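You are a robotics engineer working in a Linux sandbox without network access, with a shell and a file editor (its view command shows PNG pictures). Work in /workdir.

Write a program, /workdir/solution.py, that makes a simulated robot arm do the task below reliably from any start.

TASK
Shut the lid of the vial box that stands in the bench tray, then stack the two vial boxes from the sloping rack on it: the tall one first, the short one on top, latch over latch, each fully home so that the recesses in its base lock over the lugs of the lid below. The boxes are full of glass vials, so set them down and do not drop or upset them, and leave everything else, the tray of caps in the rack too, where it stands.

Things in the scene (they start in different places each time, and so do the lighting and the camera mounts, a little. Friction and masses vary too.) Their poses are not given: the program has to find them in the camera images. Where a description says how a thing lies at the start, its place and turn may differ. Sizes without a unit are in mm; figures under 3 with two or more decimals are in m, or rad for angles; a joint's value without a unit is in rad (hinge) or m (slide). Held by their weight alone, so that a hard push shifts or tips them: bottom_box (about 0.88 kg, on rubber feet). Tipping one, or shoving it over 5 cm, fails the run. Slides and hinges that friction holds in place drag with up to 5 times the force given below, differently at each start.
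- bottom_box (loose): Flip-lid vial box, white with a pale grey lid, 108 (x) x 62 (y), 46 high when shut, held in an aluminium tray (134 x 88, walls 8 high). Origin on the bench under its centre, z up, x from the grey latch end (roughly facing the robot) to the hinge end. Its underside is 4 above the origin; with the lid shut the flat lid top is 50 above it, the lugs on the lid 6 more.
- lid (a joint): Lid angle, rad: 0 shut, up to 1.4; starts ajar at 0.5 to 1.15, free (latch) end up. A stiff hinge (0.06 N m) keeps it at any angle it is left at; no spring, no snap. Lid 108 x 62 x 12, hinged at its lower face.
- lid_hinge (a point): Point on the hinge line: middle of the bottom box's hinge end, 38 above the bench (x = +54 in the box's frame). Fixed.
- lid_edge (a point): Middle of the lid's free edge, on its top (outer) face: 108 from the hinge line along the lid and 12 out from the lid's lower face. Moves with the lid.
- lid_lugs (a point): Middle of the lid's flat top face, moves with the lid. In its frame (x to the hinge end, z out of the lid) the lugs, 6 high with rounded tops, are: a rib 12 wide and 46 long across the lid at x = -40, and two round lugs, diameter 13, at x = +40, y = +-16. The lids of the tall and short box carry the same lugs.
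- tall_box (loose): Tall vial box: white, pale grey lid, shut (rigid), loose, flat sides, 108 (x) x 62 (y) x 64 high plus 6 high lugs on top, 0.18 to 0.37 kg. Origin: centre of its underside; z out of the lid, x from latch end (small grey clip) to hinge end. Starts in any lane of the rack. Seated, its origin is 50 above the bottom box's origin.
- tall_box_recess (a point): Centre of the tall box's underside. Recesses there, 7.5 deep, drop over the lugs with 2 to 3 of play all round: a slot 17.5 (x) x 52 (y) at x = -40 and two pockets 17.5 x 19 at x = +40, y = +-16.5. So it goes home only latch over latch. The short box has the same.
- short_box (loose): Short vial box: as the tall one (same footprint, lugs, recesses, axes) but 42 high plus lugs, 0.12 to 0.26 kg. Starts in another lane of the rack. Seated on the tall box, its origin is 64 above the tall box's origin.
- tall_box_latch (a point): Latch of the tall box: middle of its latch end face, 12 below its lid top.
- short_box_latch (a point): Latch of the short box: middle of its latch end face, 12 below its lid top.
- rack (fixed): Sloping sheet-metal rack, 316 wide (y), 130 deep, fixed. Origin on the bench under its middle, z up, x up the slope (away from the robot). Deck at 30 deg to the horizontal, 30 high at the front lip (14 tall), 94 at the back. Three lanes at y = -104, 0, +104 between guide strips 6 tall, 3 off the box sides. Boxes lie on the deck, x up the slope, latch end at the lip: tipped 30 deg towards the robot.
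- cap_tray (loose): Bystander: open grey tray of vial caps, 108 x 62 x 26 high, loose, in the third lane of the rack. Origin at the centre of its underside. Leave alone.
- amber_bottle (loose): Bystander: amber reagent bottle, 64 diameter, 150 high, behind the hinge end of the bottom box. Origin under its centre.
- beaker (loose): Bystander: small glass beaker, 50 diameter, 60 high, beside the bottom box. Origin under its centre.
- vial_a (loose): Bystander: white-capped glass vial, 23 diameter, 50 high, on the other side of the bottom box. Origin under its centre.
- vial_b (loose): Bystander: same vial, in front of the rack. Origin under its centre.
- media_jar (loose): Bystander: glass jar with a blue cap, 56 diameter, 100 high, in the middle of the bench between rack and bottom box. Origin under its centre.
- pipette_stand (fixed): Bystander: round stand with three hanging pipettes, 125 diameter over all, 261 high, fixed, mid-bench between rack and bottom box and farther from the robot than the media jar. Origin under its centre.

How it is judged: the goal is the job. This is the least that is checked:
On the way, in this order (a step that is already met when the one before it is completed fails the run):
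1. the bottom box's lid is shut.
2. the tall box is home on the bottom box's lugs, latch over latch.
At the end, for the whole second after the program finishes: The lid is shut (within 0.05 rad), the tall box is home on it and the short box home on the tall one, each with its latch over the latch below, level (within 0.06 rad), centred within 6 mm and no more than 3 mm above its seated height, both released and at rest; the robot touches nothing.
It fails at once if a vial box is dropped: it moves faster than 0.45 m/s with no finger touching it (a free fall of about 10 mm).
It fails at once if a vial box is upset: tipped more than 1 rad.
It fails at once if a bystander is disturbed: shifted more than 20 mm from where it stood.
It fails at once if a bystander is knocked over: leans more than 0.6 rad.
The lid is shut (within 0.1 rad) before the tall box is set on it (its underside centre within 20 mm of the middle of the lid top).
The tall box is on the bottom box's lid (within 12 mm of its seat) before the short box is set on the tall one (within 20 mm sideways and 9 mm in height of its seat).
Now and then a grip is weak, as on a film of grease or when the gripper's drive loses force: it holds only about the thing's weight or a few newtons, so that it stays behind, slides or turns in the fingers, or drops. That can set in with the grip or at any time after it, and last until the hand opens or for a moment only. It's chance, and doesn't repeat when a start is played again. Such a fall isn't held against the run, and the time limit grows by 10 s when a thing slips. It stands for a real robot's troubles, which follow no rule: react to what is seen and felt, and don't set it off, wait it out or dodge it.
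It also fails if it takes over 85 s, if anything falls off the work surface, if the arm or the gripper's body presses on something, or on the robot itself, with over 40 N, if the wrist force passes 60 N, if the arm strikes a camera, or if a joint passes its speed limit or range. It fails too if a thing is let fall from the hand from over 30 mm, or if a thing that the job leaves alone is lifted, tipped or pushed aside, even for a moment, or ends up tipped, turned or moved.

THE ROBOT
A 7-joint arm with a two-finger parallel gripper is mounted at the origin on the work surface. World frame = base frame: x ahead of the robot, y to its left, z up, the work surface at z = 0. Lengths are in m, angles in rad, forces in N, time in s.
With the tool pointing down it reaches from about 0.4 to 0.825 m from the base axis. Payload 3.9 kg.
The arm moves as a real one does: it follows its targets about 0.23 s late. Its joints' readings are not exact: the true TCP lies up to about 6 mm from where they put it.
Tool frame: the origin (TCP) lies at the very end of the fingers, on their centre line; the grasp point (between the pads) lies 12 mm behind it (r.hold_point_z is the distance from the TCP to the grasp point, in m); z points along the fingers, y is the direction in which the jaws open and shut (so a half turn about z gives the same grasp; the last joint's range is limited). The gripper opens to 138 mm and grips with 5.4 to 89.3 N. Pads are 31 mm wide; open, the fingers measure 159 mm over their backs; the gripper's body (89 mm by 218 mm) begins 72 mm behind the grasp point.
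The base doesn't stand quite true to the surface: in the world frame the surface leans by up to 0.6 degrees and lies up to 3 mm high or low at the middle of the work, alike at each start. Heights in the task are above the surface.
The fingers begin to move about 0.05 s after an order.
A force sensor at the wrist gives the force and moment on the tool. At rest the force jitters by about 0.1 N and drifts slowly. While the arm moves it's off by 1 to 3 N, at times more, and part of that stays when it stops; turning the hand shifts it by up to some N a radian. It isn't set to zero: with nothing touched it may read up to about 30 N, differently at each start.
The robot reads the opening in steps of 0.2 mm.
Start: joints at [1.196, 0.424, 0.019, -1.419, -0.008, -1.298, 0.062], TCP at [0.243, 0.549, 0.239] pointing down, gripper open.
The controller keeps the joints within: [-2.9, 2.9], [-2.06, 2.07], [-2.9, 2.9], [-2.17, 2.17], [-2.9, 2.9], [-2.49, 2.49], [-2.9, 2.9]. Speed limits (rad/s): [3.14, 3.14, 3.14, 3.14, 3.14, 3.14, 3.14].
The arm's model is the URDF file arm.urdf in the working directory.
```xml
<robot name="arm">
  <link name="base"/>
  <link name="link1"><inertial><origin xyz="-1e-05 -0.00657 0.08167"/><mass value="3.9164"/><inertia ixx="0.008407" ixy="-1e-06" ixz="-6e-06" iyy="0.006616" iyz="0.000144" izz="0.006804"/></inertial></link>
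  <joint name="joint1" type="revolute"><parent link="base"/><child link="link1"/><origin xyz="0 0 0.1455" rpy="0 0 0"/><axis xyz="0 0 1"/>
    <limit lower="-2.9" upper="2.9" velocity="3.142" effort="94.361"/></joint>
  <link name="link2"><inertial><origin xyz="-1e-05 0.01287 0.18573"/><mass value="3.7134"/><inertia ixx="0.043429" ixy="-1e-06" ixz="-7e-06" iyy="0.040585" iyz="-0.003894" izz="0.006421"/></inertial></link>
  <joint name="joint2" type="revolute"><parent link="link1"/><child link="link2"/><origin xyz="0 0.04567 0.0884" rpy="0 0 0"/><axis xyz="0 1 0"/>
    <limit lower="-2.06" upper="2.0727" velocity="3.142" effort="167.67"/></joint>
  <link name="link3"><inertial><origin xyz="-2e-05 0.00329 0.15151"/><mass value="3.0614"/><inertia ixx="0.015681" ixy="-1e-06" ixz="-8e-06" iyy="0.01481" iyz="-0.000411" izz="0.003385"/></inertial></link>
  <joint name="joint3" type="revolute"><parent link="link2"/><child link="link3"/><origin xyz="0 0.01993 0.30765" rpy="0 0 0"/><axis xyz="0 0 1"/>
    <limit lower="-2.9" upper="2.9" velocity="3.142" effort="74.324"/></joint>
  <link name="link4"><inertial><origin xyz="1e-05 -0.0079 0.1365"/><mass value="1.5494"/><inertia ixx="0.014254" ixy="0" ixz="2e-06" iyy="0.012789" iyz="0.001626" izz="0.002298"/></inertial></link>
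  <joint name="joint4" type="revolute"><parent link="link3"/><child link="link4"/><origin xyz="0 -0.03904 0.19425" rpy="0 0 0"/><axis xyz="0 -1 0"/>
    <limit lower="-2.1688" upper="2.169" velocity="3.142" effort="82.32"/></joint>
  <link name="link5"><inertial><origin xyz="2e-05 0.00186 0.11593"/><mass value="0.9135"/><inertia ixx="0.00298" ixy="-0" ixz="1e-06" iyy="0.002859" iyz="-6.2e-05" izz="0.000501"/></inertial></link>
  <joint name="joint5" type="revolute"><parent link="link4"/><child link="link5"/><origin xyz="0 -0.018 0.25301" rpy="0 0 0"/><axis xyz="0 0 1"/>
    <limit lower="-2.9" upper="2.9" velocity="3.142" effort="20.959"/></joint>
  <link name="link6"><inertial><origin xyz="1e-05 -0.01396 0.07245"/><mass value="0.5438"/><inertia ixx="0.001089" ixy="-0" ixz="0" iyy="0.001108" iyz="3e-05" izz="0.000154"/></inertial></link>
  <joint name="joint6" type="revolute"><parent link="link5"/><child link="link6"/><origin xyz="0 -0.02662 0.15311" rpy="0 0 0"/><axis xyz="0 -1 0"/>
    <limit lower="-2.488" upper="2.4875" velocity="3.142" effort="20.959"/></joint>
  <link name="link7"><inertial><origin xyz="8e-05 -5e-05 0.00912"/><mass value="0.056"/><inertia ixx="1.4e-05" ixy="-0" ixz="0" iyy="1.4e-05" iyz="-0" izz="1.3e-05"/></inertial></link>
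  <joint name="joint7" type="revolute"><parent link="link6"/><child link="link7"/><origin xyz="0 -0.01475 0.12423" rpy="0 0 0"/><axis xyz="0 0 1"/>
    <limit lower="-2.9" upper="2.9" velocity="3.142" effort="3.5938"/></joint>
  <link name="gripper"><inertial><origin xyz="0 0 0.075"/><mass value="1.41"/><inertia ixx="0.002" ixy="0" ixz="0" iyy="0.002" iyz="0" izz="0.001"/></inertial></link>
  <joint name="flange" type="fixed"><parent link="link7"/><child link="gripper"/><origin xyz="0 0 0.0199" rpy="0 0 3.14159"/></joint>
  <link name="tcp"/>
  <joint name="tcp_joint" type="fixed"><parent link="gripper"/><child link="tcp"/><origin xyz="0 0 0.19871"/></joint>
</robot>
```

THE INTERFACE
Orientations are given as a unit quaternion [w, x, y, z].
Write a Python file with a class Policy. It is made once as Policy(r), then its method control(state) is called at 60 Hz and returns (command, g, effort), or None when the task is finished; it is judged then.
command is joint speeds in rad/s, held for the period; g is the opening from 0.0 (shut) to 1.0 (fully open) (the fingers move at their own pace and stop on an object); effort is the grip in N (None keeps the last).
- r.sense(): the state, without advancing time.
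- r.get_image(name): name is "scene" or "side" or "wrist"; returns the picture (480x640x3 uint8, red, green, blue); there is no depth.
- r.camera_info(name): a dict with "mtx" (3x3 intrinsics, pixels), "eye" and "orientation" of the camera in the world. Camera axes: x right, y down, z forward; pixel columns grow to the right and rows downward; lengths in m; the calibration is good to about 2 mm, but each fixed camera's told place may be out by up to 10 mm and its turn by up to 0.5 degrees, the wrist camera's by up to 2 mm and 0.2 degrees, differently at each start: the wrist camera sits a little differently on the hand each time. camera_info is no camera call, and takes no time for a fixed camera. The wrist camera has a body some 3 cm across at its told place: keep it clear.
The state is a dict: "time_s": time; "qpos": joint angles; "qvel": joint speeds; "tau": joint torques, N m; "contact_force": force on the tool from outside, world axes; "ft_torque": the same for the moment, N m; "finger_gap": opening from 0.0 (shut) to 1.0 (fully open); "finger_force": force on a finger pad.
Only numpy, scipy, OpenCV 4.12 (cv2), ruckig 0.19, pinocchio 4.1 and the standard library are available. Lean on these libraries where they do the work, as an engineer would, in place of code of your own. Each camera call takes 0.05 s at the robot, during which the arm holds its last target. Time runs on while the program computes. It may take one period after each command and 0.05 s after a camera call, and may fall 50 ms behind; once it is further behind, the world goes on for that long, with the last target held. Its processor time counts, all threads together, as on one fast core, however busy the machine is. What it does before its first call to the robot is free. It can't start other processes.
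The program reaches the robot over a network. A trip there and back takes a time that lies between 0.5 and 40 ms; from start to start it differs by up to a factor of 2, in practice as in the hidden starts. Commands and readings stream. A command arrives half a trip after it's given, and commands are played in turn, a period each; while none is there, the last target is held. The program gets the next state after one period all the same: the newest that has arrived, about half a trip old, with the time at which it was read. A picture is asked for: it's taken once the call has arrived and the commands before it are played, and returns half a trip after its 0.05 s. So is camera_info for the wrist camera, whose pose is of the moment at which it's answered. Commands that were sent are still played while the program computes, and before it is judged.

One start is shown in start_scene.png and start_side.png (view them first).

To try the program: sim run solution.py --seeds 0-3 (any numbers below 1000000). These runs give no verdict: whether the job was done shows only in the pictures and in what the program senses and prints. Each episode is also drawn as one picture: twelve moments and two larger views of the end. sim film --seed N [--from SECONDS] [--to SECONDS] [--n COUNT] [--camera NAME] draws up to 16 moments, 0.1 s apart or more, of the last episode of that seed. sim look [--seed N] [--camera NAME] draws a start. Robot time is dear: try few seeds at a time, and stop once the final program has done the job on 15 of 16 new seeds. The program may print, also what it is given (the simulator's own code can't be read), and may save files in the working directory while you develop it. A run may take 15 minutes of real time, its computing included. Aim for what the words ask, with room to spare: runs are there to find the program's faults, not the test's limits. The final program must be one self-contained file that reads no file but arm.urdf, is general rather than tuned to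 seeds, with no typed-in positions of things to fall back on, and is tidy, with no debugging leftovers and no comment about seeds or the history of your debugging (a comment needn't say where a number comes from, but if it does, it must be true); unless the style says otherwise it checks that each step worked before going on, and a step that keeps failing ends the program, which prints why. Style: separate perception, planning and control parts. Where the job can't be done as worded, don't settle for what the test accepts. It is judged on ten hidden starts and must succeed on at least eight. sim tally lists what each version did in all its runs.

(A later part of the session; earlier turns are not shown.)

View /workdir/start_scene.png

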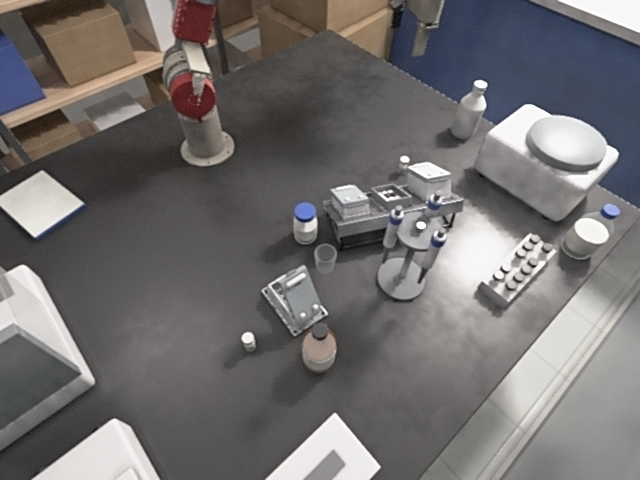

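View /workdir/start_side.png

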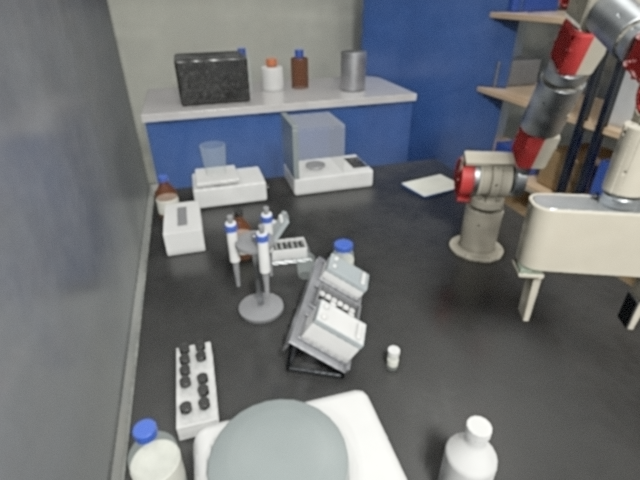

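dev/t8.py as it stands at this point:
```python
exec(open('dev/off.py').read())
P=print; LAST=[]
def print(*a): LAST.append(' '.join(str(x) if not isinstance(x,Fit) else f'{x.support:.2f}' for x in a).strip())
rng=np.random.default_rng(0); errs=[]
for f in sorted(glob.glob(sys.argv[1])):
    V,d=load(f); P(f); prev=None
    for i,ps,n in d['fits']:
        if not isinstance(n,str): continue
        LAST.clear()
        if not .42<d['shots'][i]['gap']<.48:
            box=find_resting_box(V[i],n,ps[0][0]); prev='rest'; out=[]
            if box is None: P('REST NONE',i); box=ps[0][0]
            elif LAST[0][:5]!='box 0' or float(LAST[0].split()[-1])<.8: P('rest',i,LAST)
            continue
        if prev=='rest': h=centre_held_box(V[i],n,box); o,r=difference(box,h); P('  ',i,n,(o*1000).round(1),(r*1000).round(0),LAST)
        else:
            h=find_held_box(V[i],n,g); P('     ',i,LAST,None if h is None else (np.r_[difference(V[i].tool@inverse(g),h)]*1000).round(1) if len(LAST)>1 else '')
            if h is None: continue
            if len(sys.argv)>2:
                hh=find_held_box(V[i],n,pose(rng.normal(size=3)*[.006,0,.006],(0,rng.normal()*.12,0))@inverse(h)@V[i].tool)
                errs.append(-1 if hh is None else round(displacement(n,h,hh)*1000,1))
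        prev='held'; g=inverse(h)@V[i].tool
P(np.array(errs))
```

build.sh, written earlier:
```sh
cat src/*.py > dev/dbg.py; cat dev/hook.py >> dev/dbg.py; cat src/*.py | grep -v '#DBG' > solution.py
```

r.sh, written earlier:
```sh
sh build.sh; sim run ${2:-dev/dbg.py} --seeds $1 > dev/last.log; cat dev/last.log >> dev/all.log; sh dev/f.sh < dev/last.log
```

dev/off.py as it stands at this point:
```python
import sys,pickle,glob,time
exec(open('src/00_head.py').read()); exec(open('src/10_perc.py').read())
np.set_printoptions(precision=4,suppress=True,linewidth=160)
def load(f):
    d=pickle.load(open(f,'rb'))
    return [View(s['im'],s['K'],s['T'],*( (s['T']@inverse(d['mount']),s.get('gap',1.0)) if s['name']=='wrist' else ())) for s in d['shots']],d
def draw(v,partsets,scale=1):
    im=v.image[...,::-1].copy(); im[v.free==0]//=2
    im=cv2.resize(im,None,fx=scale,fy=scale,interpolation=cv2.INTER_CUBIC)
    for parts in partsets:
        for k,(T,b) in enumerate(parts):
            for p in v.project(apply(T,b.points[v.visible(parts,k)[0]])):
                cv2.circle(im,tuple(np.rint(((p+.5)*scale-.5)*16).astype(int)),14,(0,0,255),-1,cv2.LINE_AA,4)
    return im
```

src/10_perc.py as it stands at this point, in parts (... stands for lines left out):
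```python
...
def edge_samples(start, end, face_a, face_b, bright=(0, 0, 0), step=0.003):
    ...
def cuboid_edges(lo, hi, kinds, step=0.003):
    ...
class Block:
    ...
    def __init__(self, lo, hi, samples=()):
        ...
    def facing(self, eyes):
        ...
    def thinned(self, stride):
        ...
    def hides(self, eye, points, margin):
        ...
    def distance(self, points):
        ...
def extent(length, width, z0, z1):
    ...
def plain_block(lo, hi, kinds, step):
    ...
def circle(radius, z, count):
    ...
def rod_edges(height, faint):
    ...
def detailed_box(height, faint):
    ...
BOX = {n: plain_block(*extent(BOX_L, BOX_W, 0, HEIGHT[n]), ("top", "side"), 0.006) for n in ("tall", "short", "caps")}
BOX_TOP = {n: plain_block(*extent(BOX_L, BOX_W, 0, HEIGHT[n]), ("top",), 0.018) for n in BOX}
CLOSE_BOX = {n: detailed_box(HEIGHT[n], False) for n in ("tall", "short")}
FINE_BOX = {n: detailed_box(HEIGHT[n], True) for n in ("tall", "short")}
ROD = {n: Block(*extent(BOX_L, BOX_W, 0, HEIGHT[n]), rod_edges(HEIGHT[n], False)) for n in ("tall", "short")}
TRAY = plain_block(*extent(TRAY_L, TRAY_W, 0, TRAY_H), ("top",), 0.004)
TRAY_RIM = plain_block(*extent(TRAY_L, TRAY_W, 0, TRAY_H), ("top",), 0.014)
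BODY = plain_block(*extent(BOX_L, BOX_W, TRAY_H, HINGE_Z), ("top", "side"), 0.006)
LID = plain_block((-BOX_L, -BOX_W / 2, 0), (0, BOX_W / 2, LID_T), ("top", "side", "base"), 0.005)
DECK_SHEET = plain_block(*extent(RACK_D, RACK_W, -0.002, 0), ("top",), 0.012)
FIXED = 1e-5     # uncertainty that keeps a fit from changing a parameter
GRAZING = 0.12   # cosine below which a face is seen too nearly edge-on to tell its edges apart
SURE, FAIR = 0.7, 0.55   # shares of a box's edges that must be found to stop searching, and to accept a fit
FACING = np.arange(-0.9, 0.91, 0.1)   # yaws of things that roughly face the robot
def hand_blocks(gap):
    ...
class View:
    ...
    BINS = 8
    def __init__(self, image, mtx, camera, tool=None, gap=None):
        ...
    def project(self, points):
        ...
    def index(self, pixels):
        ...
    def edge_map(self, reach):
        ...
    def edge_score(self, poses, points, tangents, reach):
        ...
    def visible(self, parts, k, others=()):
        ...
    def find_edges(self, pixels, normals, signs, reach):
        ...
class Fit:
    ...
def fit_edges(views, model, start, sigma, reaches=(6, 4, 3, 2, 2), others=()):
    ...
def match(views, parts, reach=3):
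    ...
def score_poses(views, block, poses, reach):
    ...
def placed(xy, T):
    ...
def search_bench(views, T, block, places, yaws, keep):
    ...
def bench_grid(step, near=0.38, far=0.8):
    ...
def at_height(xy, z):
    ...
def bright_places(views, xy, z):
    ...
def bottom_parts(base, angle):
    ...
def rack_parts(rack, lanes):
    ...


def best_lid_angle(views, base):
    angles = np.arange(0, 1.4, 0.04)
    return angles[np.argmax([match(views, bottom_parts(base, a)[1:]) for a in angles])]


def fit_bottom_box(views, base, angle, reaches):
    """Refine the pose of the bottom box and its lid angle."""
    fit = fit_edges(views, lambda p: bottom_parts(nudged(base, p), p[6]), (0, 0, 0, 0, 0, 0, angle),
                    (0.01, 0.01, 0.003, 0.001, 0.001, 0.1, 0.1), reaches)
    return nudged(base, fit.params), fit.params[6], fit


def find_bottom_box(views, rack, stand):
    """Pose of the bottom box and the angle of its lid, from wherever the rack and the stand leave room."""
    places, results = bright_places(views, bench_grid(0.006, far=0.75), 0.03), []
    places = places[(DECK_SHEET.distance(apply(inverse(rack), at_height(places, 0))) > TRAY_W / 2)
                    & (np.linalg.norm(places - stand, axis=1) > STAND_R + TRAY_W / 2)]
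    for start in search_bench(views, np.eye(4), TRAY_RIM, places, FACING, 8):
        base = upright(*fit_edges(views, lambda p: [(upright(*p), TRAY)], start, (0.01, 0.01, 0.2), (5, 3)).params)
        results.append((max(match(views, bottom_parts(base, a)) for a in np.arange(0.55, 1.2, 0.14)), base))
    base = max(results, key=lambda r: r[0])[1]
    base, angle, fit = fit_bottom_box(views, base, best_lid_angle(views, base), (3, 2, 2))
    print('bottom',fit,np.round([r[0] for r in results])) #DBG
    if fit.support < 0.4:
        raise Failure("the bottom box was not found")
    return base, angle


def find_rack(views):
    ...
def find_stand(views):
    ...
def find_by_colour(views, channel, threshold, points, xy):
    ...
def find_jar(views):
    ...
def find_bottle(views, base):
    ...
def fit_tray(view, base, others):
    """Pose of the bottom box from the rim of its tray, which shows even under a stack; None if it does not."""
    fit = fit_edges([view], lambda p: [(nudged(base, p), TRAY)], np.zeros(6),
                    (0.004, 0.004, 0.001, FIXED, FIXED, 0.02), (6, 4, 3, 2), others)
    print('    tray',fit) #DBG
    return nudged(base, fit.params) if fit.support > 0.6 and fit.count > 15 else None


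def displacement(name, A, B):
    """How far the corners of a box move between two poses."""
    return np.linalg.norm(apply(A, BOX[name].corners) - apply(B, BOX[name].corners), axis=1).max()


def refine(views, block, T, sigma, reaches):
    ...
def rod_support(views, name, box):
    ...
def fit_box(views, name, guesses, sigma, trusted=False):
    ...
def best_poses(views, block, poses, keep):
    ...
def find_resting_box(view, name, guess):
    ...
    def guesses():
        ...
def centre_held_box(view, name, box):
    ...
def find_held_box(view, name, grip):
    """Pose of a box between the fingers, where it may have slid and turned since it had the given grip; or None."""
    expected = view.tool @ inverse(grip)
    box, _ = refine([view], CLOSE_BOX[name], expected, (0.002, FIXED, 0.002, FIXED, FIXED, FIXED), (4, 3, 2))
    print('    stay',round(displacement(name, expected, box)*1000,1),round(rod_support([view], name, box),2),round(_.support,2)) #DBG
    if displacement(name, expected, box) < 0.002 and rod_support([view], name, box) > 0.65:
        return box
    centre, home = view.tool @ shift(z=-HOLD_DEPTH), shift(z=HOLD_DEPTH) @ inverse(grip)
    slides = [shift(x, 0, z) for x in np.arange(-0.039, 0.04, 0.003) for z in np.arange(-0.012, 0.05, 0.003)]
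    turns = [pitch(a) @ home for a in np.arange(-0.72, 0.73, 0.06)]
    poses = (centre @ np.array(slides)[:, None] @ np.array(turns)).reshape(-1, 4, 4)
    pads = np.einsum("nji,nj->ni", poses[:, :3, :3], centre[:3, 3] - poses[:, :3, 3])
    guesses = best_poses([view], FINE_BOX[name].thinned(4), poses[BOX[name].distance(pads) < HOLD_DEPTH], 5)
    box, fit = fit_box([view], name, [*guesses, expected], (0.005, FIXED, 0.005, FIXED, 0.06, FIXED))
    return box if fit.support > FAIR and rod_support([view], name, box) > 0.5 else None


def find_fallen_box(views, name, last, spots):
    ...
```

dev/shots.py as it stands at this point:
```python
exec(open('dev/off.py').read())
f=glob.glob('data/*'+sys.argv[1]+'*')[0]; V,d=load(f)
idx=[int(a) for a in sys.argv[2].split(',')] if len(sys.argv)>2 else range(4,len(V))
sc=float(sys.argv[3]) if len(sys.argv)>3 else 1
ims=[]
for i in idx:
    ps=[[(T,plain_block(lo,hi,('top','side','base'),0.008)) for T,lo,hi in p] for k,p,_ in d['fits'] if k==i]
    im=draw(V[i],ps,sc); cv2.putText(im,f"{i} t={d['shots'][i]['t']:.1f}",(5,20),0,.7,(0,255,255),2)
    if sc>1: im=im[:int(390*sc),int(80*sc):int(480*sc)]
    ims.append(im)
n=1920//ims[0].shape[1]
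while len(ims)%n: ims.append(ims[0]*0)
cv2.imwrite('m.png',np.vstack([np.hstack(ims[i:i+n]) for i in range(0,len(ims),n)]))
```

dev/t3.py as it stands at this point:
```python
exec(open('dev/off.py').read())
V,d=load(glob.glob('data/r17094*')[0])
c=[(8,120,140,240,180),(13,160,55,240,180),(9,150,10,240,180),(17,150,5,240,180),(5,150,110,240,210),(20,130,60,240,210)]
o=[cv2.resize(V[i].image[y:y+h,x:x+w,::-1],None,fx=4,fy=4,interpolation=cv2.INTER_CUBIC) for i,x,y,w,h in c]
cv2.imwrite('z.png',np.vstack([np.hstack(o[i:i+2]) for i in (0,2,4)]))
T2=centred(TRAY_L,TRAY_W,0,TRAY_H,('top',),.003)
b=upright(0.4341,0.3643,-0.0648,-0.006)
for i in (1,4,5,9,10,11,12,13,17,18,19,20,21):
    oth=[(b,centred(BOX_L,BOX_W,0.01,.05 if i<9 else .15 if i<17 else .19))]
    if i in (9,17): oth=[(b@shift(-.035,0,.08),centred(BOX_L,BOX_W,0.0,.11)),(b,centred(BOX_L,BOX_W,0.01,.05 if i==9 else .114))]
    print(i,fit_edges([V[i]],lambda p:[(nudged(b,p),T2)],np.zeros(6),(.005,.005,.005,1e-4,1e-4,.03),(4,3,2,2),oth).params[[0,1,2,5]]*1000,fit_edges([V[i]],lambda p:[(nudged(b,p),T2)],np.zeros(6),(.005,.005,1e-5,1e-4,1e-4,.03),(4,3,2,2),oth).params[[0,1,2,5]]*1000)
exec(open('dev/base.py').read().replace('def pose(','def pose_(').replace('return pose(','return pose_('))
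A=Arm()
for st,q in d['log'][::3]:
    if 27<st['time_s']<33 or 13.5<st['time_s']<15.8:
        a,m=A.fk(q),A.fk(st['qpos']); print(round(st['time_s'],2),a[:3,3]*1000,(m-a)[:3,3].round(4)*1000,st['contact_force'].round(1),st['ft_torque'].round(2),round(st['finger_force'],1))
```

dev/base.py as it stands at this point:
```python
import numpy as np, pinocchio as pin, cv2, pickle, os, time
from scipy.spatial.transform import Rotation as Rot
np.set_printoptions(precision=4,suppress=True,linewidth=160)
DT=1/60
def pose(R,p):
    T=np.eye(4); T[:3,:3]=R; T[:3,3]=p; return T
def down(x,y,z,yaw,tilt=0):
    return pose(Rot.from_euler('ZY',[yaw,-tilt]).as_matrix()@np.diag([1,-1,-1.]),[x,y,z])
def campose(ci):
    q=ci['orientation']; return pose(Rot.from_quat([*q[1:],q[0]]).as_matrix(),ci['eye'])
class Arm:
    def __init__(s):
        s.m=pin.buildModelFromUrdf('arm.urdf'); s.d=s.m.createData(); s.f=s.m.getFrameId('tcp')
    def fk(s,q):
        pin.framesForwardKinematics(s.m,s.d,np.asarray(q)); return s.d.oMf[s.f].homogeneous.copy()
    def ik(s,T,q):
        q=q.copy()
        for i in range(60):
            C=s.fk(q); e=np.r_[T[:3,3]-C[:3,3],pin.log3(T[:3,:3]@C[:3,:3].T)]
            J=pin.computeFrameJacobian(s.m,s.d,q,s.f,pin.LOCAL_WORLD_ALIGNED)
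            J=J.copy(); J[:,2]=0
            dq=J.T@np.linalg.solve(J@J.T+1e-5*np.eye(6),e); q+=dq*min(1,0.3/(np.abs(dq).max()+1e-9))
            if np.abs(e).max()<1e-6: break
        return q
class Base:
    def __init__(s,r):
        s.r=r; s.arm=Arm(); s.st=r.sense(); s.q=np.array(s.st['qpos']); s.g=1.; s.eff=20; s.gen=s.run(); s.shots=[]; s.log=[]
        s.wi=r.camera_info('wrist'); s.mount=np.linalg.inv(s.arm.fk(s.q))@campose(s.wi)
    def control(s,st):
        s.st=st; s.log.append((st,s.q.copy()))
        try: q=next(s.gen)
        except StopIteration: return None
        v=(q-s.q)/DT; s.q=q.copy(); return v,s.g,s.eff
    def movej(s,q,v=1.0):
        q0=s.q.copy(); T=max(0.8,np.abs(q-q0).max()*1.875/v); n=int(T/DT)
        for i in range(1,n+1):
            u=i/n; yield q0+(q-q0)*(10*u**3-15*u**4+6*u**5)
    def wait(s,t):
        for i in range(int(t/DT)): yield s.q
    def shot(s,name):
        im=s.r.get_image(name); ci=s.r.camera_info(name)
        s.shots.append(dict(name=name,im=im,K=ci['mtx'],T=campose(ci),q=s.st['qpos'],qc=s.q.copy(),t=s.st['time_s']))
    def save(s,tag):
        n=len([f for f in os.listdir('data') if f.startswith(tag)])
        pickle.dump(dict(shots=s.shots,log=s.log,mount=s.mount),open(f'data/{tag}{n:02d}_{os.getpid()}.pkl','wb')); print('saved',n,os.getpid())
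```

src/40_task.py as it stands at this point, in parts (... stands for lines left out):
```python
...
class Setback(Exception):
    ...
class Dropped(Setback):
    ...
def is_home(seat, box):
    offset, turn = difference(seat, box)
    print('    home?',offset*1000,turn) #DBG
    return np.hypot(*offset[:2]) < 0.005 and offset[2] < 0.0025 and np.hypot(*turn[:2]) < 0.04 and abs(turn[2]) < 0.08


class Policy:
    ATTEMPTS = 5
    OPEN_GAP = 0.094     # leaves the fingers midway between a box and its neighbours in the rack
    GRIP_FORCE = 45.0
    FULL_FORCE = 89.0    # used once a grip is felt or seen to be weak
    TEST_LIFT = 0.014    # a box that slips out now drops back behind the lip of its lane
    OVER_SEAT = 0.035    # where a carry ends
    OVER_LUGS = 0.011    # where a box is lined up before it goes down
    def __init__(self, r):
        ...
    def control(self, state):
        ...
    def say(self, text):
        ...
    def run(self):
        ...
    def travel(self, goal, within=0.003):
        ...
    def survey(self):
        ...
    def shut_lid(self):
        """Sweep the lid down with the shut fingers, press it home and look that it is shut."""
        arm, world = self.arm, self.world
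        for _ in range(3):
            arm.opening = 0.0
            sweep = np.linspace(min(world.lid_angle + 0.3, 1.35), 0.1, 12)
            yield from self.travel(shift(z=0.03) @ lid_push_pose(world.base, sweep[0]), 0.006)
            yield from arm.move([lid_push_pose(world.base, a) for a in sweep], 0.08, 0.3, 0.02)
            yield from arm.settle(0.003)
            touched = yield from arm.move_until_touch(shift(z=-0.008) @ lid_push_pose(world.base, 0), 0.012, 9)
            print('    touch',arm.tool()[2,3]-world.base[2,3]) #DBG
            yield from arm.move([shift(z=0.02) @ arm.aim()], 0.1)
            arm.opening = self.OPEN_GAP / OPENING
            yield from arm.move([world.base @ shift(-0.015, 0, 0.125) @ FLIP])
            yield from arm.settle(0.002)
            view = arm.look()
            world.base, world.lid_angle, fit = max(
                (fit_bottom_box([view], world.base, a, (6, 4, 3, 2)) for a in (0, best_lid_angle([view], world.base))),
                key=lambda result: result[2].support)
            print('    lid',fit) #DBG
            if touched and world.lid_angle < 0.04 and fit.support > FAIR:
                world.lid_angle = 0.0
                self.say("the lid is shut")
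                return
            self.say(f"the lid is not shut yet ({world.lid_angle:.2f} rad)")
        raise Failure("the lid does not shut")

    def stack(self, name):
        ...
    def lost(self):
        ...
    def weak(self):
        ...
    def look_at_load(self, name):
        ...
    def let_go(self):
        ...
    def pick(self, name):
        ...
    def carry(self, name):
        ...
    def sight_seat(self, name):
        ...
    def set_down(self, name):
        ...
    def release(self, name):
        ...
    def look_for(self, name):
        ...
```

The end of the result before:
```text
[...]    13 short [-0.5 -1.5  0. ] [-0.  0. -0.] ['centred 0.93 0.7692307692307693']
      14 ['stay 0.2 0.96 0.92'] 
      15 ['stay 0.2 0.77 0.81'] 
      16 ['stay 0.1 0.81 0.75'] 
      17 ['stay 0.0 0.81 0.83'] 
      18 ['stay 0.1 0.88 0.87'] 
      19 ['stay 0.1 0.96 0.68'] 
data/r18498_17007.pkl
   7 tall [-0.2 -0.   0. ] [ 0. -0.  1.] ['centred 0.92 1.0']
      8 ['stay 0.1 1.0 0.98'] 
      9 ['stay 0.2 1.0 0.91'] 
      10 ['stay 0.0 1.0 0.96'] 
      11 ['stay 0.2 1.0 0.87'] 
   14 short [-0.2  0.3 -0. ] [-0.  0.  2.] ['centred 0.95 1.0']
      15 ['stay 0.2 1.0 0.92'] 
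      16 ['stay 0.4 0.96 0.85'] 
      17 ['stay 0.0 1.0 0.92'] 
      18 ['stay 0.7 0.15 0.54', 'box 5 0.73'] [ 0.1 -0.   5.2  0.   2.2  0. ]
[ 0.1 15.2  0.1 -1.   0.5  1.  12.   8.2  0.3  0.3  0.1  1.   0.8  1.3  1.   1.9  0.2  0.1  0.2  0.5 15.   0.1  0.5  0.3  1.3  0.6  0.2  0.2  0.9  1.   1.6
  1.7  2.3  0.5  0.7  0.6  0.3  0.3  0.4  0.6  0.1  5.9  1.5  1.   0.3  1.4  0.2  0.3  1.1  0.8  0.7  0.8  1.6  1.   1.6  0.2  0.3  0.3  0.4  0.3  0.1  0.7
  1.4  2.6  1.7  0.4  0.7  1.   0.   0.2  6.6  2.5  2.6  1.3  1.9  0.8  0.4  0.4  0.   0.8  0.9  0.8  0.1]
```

```bash
cd /workdir; python3 - <<'E'
p=open('src/10_perc.py').read()
a=p.index("    box, _ = refine([view], CLOSE_BOX[name], expected"); b=p.index("    centre, home = view.tool")
p=p[:a]+'''    stayed, fit = refine([view], CLOSE_BOX[name], expected, (0.002, FIXED, 0.002, FIXED, FIXED, FIXED), (4, 3, 2))
    print('    stay',round(displacement(name, expected, stayed)*1000,1),round(rod_support([view], name, stayed),2),round(fit.support,2)) #DBG
    if displacement(name, expected, stayed) < 0.0015 and min(fit.support, rod_support([view], name, stayed)) > 0.62:
        return stayed
'''+p[b:]
p=p.replace('''    return box if fit.support > FAIR and rod_support([view], name, box) > 0.5 else None
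''','''    _, rival = refine([view], FINE_BOX[name], stayed, [FIXED] * 6, (2,))
    if fit.merit * fit.support < 1.2 * rival.merit * rival.support:
        box, fit = stayed, rival
    return box if min(fit.support, rod_support([view], name, box)) > 0.5 else None
''')
open('src/10_perc.py','w').write(p)
E
python3 dev/t8.py 'data/r1[78][3-9]*' | grep -B0 'box\|data'; grep -A14 '^seed 10' dev/last.log | cut -c1-200; python3 dev/shots.py r18498 4,5 2; cat > dev/lidlog.py <<'E'
exec(open('dev/off.py').read()); exec(open('dev/base.py').read().replace('def pose(','def pose_(').replace('return pose(','return pose_('))
V,d=load(glob.glob('data/'+sys.argv[1]+'*')[0]); A=Arm()
for st,q in d['log'][::6]:
    if float(sys.argv[2])<st['time_s']<float(sys.argv[3]): print(round(st['time_s'],2),(A.fk(q)[:3,3]*1000).round(1),(A.fk(st['qpos'])[:3,3]*1000).round(1),st['contact_force'].round(1),round(st['finger_force'],1))
E
python3 dev/lidlog.py r18498 8 13
```

View /workdir/m.png

```text
data/r17593_7809.pkl
data/r17652_7808.pkl
--
      11 ['stay 0.2 0.58 0.82', 'box 5 0.82'] [ 0.1  0.  -0.2 -0.   0.   0. ]
--
data/r17657_7807.pkl
--
data/r17689_7804.pkl
--
      15 ['stay 1.6 0.85 0.45', 'box 5 0.87'] [ -5.9   0.1 -11.8  -0.1  -3.5  -0.3]
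--
data/r18343_13603.pkl
--
data/r18353_13599.pkl
--
data/r18364_13597.pkl
--
data/r18410_13596.pkl
--
      12 ['stay 0.1 0.38 0.49', 'box 5 0.49'] None
      13 ['stay 0.1 0.31 0.57', 'box 5 0.56'] None
      14 ['stay 0.1 0.77 0.58', 'box 5 0.58'] [ 0.  0. -0.  0.  0.  0.]
rest 15 ['box 3 0.64']
--
      21 ['stay 0.0 0.62 0.71', 'box 5 0.71'] [-0.  0. -0. -0.  0.  0.]
--
data/r18487_16695.pkl
--
      10 ['stay 2.9 0.58 0.46', 'box 5 0.66'] [-3.7  0.   1.4  0.  83.7  0.1]
--
data/r18498_17007.pkl
--
      18 ['stay 0.7 0.15 0.54', 'box 5 0.73'] [ 0.1 -0.   5.2  0.   2.2  0. ]
seed 10: ran (53.6 s, 1.51 s of it while the program computed)
  peaks (forces smoothed over 0.04 s; joint_speed as a share of its limit): {'wrist_N': 15.31, 'joint_speed': 0.46}
  printed:
    rack Fit(params=array([ 0.5476,  0.2539, -0.2647, -0.005 ]), support=0.6297071129707112, count=301, merit=235.5978426688497) {'tall': -0.104, 'short': 0.0, 'caps': 0.104} [(269, True), (268, True)
    stand [0.71  0.065] 34.583664 19.618118
    bottom Fit(params=array([-0.    , -0.0002, -0.0005,  0.0001,  0.0001, -0.0023,  1.0814]), support=0.6654545454545454, count=366, merit=282.2919399132731) [244. 148.  80.  34. 107. 118.  31.  91.]
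    colour [ 0.475 -0.015] 0.8125
    colour [ 0.716 -0.086] 0.6133333333333333
        base [ 0.6014 -0.148  -0.0005] 0.2854255415683956 rack [ 0.5476  0.2539 -0.005 ] rel stand [0.1642 0.1738 0.0005] rel bottle [0.1274 0.0272 0.0005]
      6.1 s  surveyed; the lid is open by 1.08 rad
      route 0 0.35 0.023 [ 0.5537 -0.1834  0.2512]
        press True [-2.9184 -0.2434 10.3986]
        touch 0.044028380540573585
        lid Fit(params=array([-0.0007, -0.0037, -0.0062, -0.0001, -0.    , -0.0025,  0.0417]), support=0.6309523809523809, count=106, merit=93.35603258537678)
     14.2 s  the lid is not shut yet (0.04 rad)
--
seed 10 drawn, picture: /workdir/pics/film_16_10.png
6 run
8.06 [ 662.5 -130.1  147.6] [ 662.8 -128.7  148.3] [3.  9.  5.3] 0.0
8.16 [ 662.5 -130.1  145.5] [ 662.7 -128.9  147.9] [3.1 9.5 5.5] 0.0
8.26 [ 662.5 -130.1  140.8] [ 662.6 -129.3  147.4] [3.2 9.3 5.6] 0.0
8.36 [ 662.4 -130.1  134.2] [ 662.7 -129.6  146.1] [3.  9.4 5.8] 0.0
8.46 [ 661.4 -130.4  127.3] [ 664.1 -130.   143.7] [3.7 9.  5.7] 0.0
8.56 [ 658.8 -131.2  121.6] [ 665.4 -130.2  137.5] [3.4 9.1 5.2] 0.0
8.66 [ 654.  -132.6  117.7] [ 663.5 -130.4  130.5] [3.3 8.9 5.8] 0.0
8.76 [ 647.5 -134.5  115. ] [ 659.9 -131.   124.5] [3.1 9.1 5. ] 0.0
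8.86 [ 640.4 -136.5  112.4] [ 655.  -132.   117.7] [3.4 9.4 4.8] 0.0
8.96 [ 633.4 -138.6  109.2] [ 648.3 -133.4  111. ] [2.8 9.3 4. ] 0.0
9.06 [ 626.8 -140.5  105.3] [ 642.2 -135.4  108.9] [3.8 9.  4.9] 0.0
9.16 [ 620.6 -142.4  100.7] [ 636.  -137.3  107.4] [3.5 9.5 6. ] 0.5
9.26 [ 614.9 -144.    95.5] [ 630.7 -138.8  105.1] [4.9 9.2 5.4] 0.6
9.36 [ 609.6 -145.6   89.7] [ 624.1 -140.7  101.4] [4.3 9.5 6. ] 0.6
9.46 [ 605.  -146.9   83.4] [ 617.7 -142.6   96.8] [3.5 9.8 6.1] 0.7
9.56 [ 600.9 -148.1   76.7] [ 611.4 -144.4   91.4] [ 3.2 10.5  6.3] 0.7
9.66 [ 597.6 -149.1   69.8] [ 605.6 -146.    85.3] [ 3.7 10.4  6.7] 0.6
9.76 [ 595.1 -149.8   63.8] [ 601.3 -147.6   79.2] [2.7 9.6 6.6] 0.6
9.86 [ 593.7 -150.3   59.7] [ 598.7 -148.9   74.1] [2.4 9.9 6.8] 0.6
9.96 [ 593.  -150.5   57.9] [ 596.7 -149.8   70. ] [2.6 9.7 6.7] 0.6
10.06 [ 592.9 -150.5   57.5] [ 595.4 -150.4   66.5] [2.5 9.1 6.8] 0.6
10.16 [ 592.9 -150.5   57.4] [ 593.9 -150.9   62.6] [2.3 9.2 6.5] 0.6
10.26 [ 592.9 -150.5   57.4] [ 593.1 -151.1   60.1] [2.4 8.9 6.6] 0.6
10.36 [ 592.9 -150.5   57.4] [ 592.7 -151.3   58.7] [2.6 9.3 6.1] 0.6
10.46 [ 592.9 -150.5   57.4] [ 592.5 -151.4   57.8] [2.8 9.1 6.1] 0.6
10.56 [ 592.8 -150.5   57.2] [ 592.4 -151.4   57.4] [2.5 9.1 6.4] 0.6
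10.66 [ 592.7 -150.5   56.1] [ 592.4 -151.4   57.2] [2.6 9.2 6.6] 0.6
10.76 [ 592.6 -150.6   54.9] [ 592.4 -151.4   56.7] [2.3 8.9 6.9] 0.6
10.86 [ 592.5 -150.6   53.7] [ 592.2 -151.5   55.9] [2.4 9.  6.4] 0.6
10.96 [ 592.4 -150.6   52.5] [ 592.1 -151.6   54.9] [2.6 9.2 6.4] 0.6
11.06 [ 592.3 -150.7   51.4] [ 592.  -151.7   53.8] [2.2 9.1 6.4] 0.6
11.16 [ 592.2 -150.7   50.2] [ 591.8 -151.7   52.6] [2.5 9.  6.5] 0.6
11.26 [ 592.  -150.7   49. ] [ 591.7 -151.8   51.4] [2.2 9.2 6.2] 0.6
11.36 [ 591.9 -150.8   47.8] [ 591.6 -151.9   50.3] [2.5 8.8 6.6] 0.6
11.46 [ 591.8 -150.8   46.6] [ 591.4 -152.    49.1] [2.3 9.3 6.3] 0.6
11.56 [ 591.7 -150.8   45.4] [ 591.4 -152.1   47.9] [2.5 9.  6.4] 0.6
11.66 [ 591.6 -150.9   44.2] [ 591.1 -152.1   46.7] [2.5 9.3 6.4] 0.6
11.76 [ 591.5 -150.9   43. ] [ 591.1 -152.2   45.5] [2.4 9.  6.5] 0.6
11.86 [ 591.4 -150.9   41.9] [ 590.9 -152.3   44.3] [2.3 9.2 6.9] 0.6
11.96 [ 591.3 -150.9   41.5] [ 590.8 -152.3   43.7] [ 1.4  9.5 10.7] 2.8
12.06 [ 591.3 -150.9   41.5] [ 590.8 -152.2   43.6] [ 0.4  9.  14.7] 4.7
12.16 [ 591.3 -150.9   41.7] [ 590.8 -152.2   43.6] [ 0.1  9.  16.3] 5.5
12.26 [ 591.3 -150.9   43.3] [ 590.8 -152.2   43.5] [-0.1  9.2 16.8] 5.7
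12.36 [ 591.3 -150.9   43.6] [ 590.8 -152.2   43.5] [-0.2  9.  16.8] 5.7
12.46 [ 591.3 -150.9   44.7] [ 590.8 -152.2   43.5] [-0.4  8.9 17. ] 5.7
12.56 [ 591.3 -150.9   49. ] [ 590.8 -152.2   43.5] [-0.2  9.  16.7] 5.7
12.66 [ 591.3 -150.9   55.4] [ 590.8 -152.2   43.6] [ 1.7  8.3 15. ] 4.9
12.76 [ 591.3 -150.9   60.9] [ 590.8 -152.2   43.7] [ 3.5  7.9 11.1] 2.8
12.86 [ 591.3 -150.9   63.3] [ 587.6 -150.7   44.8] [3.5 8.9 4. ] 0.0
12.96 [ 591.3 -150.9   63.6] [ 585.4 -149.6   50.5] [3.1 9.4 5.8] 0.0
```

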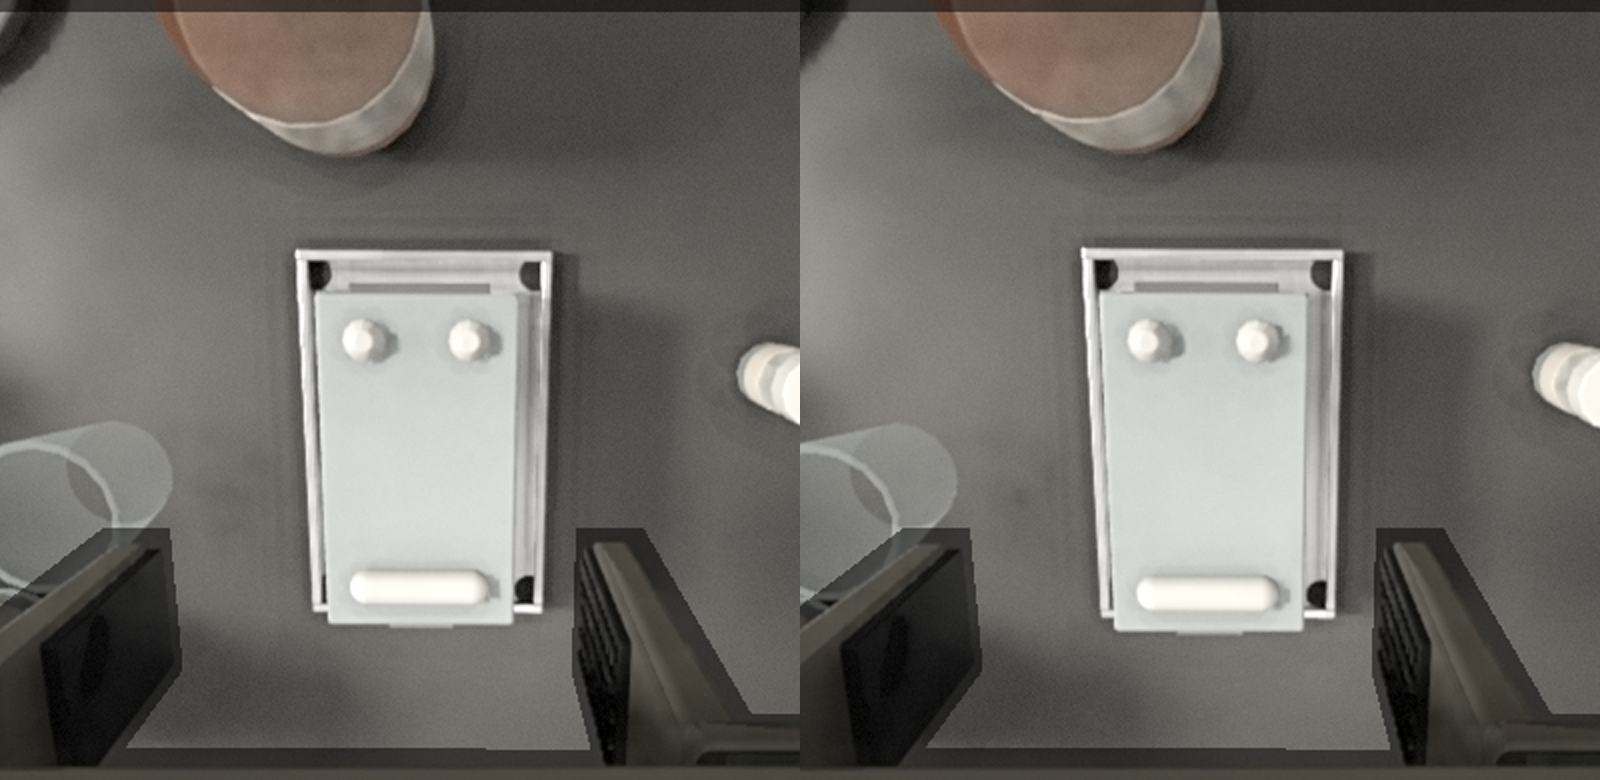

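```bash
cd /workdir; python3 - <<'E'
t=open('src/40_task.py').read()
a=t.index("            touched = yield from arm.move_until_touch(shift(z=-0.008)"); b=t.index("                world.lid_angle = 0.0")
t=t[:a]+'''            touched = yield from arm.move_until_touch(shift(z=-0.015) @ lid_push_pose(world.base, 0), 0.012, 9)
            felt = shift(z=np.clip(arm.tool()[2, 3] - LID_TOP_Z - world.base[2, 3], -0.008, 0.008)) @ world.base
            print('    touch',arm.tool()[2,3]-world.base[2,3]) #DBG
            yield from arm.move([shift(z=0.02) @ arm.aim()], 0.1)
            arm.opening = self.OPEN_GAP / OPENING
            yield from arm.move([world.base @ shift(-0.015, 0, 0.125) @ FLIP])
            yield from arm.settle(0.002)
            world.base, world.lid_angle = inspect_lid(arm.look(), (felt, world.base))
            if touched and world.lid_angle < 0.03:
'''+t[b:]
t=t.replace("offset[2] < 0.0025","offset[2] < 0.002")
open('src/40_task.py','w').write(t)
p=open('src/10_perc.py').read()
a=p.index("def fit_bottom_box"); b=p.index("def find_bottom_box"); p=p[:a]+p[b:]
p=p.replace('''    base, angle, fit = fit_bottom_box(views, base, best_lid_angle(views, base), (3, 2, 2))
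''','''    fits = [fit_edges(views, lambda p: bottom_parts(base @ upright(*p[:4]), p[4]),
                      (0, 0, 0, z, best_lid_angle(views, base @ shift(z=z))), (0.01, 0.01, 0.1, 0.003, 0.1), (4, 3, 2, 2))
            for z in (0.002, -0.005)]
    fit = max(fits, key=lambda f: f.merit)
''').replace('''        raise Failure("the bottom box was not found")
    return base, angle
''','''        raise Failure("the bottom box was not found")
    return base @ upright(*fit.params[:4]), fit.params[4]
''')
p=p.replace("def displacement(",'''def inspect_lid(view, guesses):
    """Pose of the bottom box and its lid angle, from a close picture of the nearly shut box."""
    fits = [(fit_edges([view], lambda p: bottom_parts(T @ upright(*p), 0)[:1], np.zeros(4), (0.005, 0.005, 0.05, z_sigma),
                       (12, 8, 5, 3, 2), bottom_parts(T, 0)[1:]), T) for T in guesses for z_sigma in (FIXED, 0.003)]
    fit, T = max(fits, key=lambda f: f[0].merit)
    base = T @ upright(*fit.params)
    base = fit_tray(view, base, bottom_parts(base, 0)[1:])
    if base is None:
        raise Failure("the bottom box is not where it was")
    lids = [fit_edges([view], lambda p: [(lid_pose(base, p[0]), LID)], [angle], [0.1], (4, 3, 2))
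            for angle in (0, best_lid_angle([view], base))]
    print('    lid',[(l.params,round(l.support,2),round(l.merit)) for l in lids],'dz',base[2,3]-guesses[0][2,3]) #DBG
    return base, max(lids, key=lambda f: f.merit).params[0]


def displacement(''')
open('src/10_perc.py','w').write(p)
E
cat > dev/t11.py <<'E'
exec(open('dev/off.py').read())
for f in sorted(glob.glob('data/r1[78][3-9]*')):
    V,d=load(f)
    if len(V)<6: continue
    P=print; print=lambda *a:None
    W=V[1:4]; r,l=find_rack(W); s=find_stand(W); b,a=find_bottom_box(W,r,s); print=P
    i=[k for k in range(4,7) if d['shots'][k]['gap']>.5][0]
    b2,a2=inspect_lid(V[i],(b,b@shift(z=-.004))); print(f,round(a,2),difference(b,b2)[0]*1000,b2[:3,3],r[:2,3],heading(b).round(2),heading(r).round(2))
def at(v,uv,z):
    d=v.camera[:3,:3]@np.linalg.solve(v.mtx,[*uv,1]); return v.eye+d*(z-v.eye[2])/d[2]
V,d=load(glob.glob('data/r17593*')[0])
print('balance',at(V[3],(505,110),.07),at(V[3],(630,330),.07),'bottle',at(V[1],(25,65),0),'centrifuge',at(V[1],(145,20),0))
E
python3 dev/t11.py | grep -v tray
cat > dev/drop.py <<'E'

_c2=Policy.control
def control2(self,st):
    out=_c2(self,st)
    if out is None: return out
    if self.holding and self.world and not hasattr(self,'done') and NAME not in self.world.boxes:
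        self.n=getattr(self,'n',0)+1
        if WHEN<self.n<WHEN+9: return out[0],0.5,out[2]
        if self.n>=WHEN+9: self.done=1
    return out
Policy.control=control2
E
sh build.sh; (cat dev/dbg.py; echo "NAME='tall';WHEN=130"; cat dev/drop.py) > dev/dbg_drop.py; sh dev/r.sh 3 dev/dbg_drop.py
```

```text
    lid [(array([-0.0282]), 0.48, 26), (array([-0.0282]), 0.48, 26)] dz 0.002070938223331915
data/r17652_7808.pkl 0.94 [-1.7959 -1.066   2.0709] [ 0.543  -0.1473 -0.0061] [0.4832 0.193 ] -0.27 0.07
    lid [(array([-0.0284]), 0.67, 34), (array([-0.0284]), 0.67, 34)] dz 0.0008475360250776078
data/r17657_7807.pkl 1.03 [ 0.5635 -1.8432  0.8475] [ 0.5532  0.1848 -0.0042] [ 0.4785 -0.2697] -0.27 -0.26
    lid [(array([-0.0196]), 0.62, 32), (array([-0.0196]), 0.62, 32)] dz 0.00010020188337431669
data/r17689_7804.pkl 1.08 [-2.0353 -0.7445  0.1002] [ 0.4625 -0.3122 -0.0049] [0.4747 0.2405] -0.35 -0.42
    lid [(array([-0.031]), 0.7, 33), (array([-0.031]), 0.7, 33)] dz 0.0016246029819298787
data/r18343_13603.pkl 0.68 [ 0.7352 -1.0547  1.6246] [ 0.5005  0.1907 -0.0039] [ 0.5205 -0.1348] 0.26 -0.11
    lid [(array([-0.0299]), 0.58, 24), (array([-0.0299]), 0.58, 24)] dz 0.0014014216311908773
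data/r18353_13599.pkl 1.13 [-3.5596  0.4078  1.4014] [ 0.5052 -0.2663 -0.0041] [0.5778 0.2297] -0.1 0.02
    lid [(array([-0.0119]), 0.67, 33), (array([-0.0119]), 0.67, 33)] dz 0.0010567089285479937
data/r18364_13597.pkl 0.71 [-1.7851 -0.9497  1.0567] [ 0.486  -0.3012 -0.004 ] [0.6238 0.1196] -0.12 -0.5
    lid [(array([-0.0254]), 0.7, 38), (array([-0.0254]), 0.7, 38)] dz -0.0037389065948890275
data/r18410_13596.pkl 0.8 [-0.5042 -2.2965 -3.7389] [ 0.4402  0.3712 -0.005 ] [ 0.5039 -0.262 ] -0.36 -0.33
    lid [(array([-0.0069]), 0.92, 37), (array([-0.0069]), 0.92, 37)] dz 0.0014768862091234071
data/r18487_16695.pkl 0.74 [-0.1287 -1.2568  1.4769] [ 0.4821  0.3011 -0.0053] [ 0.6129 -0.2726] 0.34 -0.09
    lid [(array([-0.028]), 0.77, 33), (array([-0.028]), 0.77, 33)] dz 0.0018867065446635583
data/r18498_17007.pkl 1.05 [-2.4961 -1.2689  1.8867] [ 0.5992 -0.1526 -0.007 ] [0.5476 0.2539] 0.28 -0.26
balance [ 0.4451 -0.5034  0.07  ] [ 0.1478 -0.5259  0.07  ] bottle [0.4489 0.6288 0.    ] centrifuge [0.567  0.5214 0.    ]
seed 3: ran (26.6 s, 0.89 s of it while the program computed)
    rack Fit(support=0.688, count=353, merit=254.252) {'tall': 0.104, 'short': -0.104, 'caps': 0.0} [(294, True), (226, False), (226, False)]
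    bottom Fit(support=0.830, count=393, merit=293.780) [217.  73. 101.  18.  23.  97.  79.  22.]
      5.8 s  surveyed; the lid is open by 1.03 rad
      route 0 0.5 0.029 [ 0.526  -0.0347  0.2518]
        press True [-5.7493 -0.8471 15.4751]
        lid [(array([-0.0288]), 0.71, 35), (array([-0.0288]), 0.71, 35)] dz 0.001
     13.8 s  the lid is shut
      route 3 0.41 0.02 [0.5097 0.0141 0.16  ]
        centred Fit(support=0.926, count=113, merit=91.751) 1.0
        stay 0.2 1.0 0.95
        slip 0.2 0.062 44.996
     20.5 s  holding the tall box
      route 1 0.7 0.013 [0.3357 0.0064 0.1094]
    WEAK 89.0 22.7417 0.0
     22.9 s  tall box: it left the fingers on the way
      route 0 0.11 0.079 [0.3904 0.1245 0.2322]
        box 1 Fit(support=1.0, count=149, merit=142.051)
      lean 17 [-0.012  0.031  0.035  0.062]
      lean 23 [-0.019  0.029  0.03   0.055]
      lean 14 [-0.008  0.033  0.038  0.065]
      lean 26 [-0.02   0.028  0.025  0.051]
      lean 11 [-0.005  0.034  0.041  0.068]
      lean 29 [-0.019  0.026  0.017  0.047]
      lean 8 [-0.003  0.034  0.044  0.071]
      lean 32 [-0.017  0.025  0.01   0.043]
     25.2 s  giving up: no grip on the tall box is both within reach and clear of the things around
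    saved r18869_23703
1 run
```

View /workdir/pics/film_17_3.png

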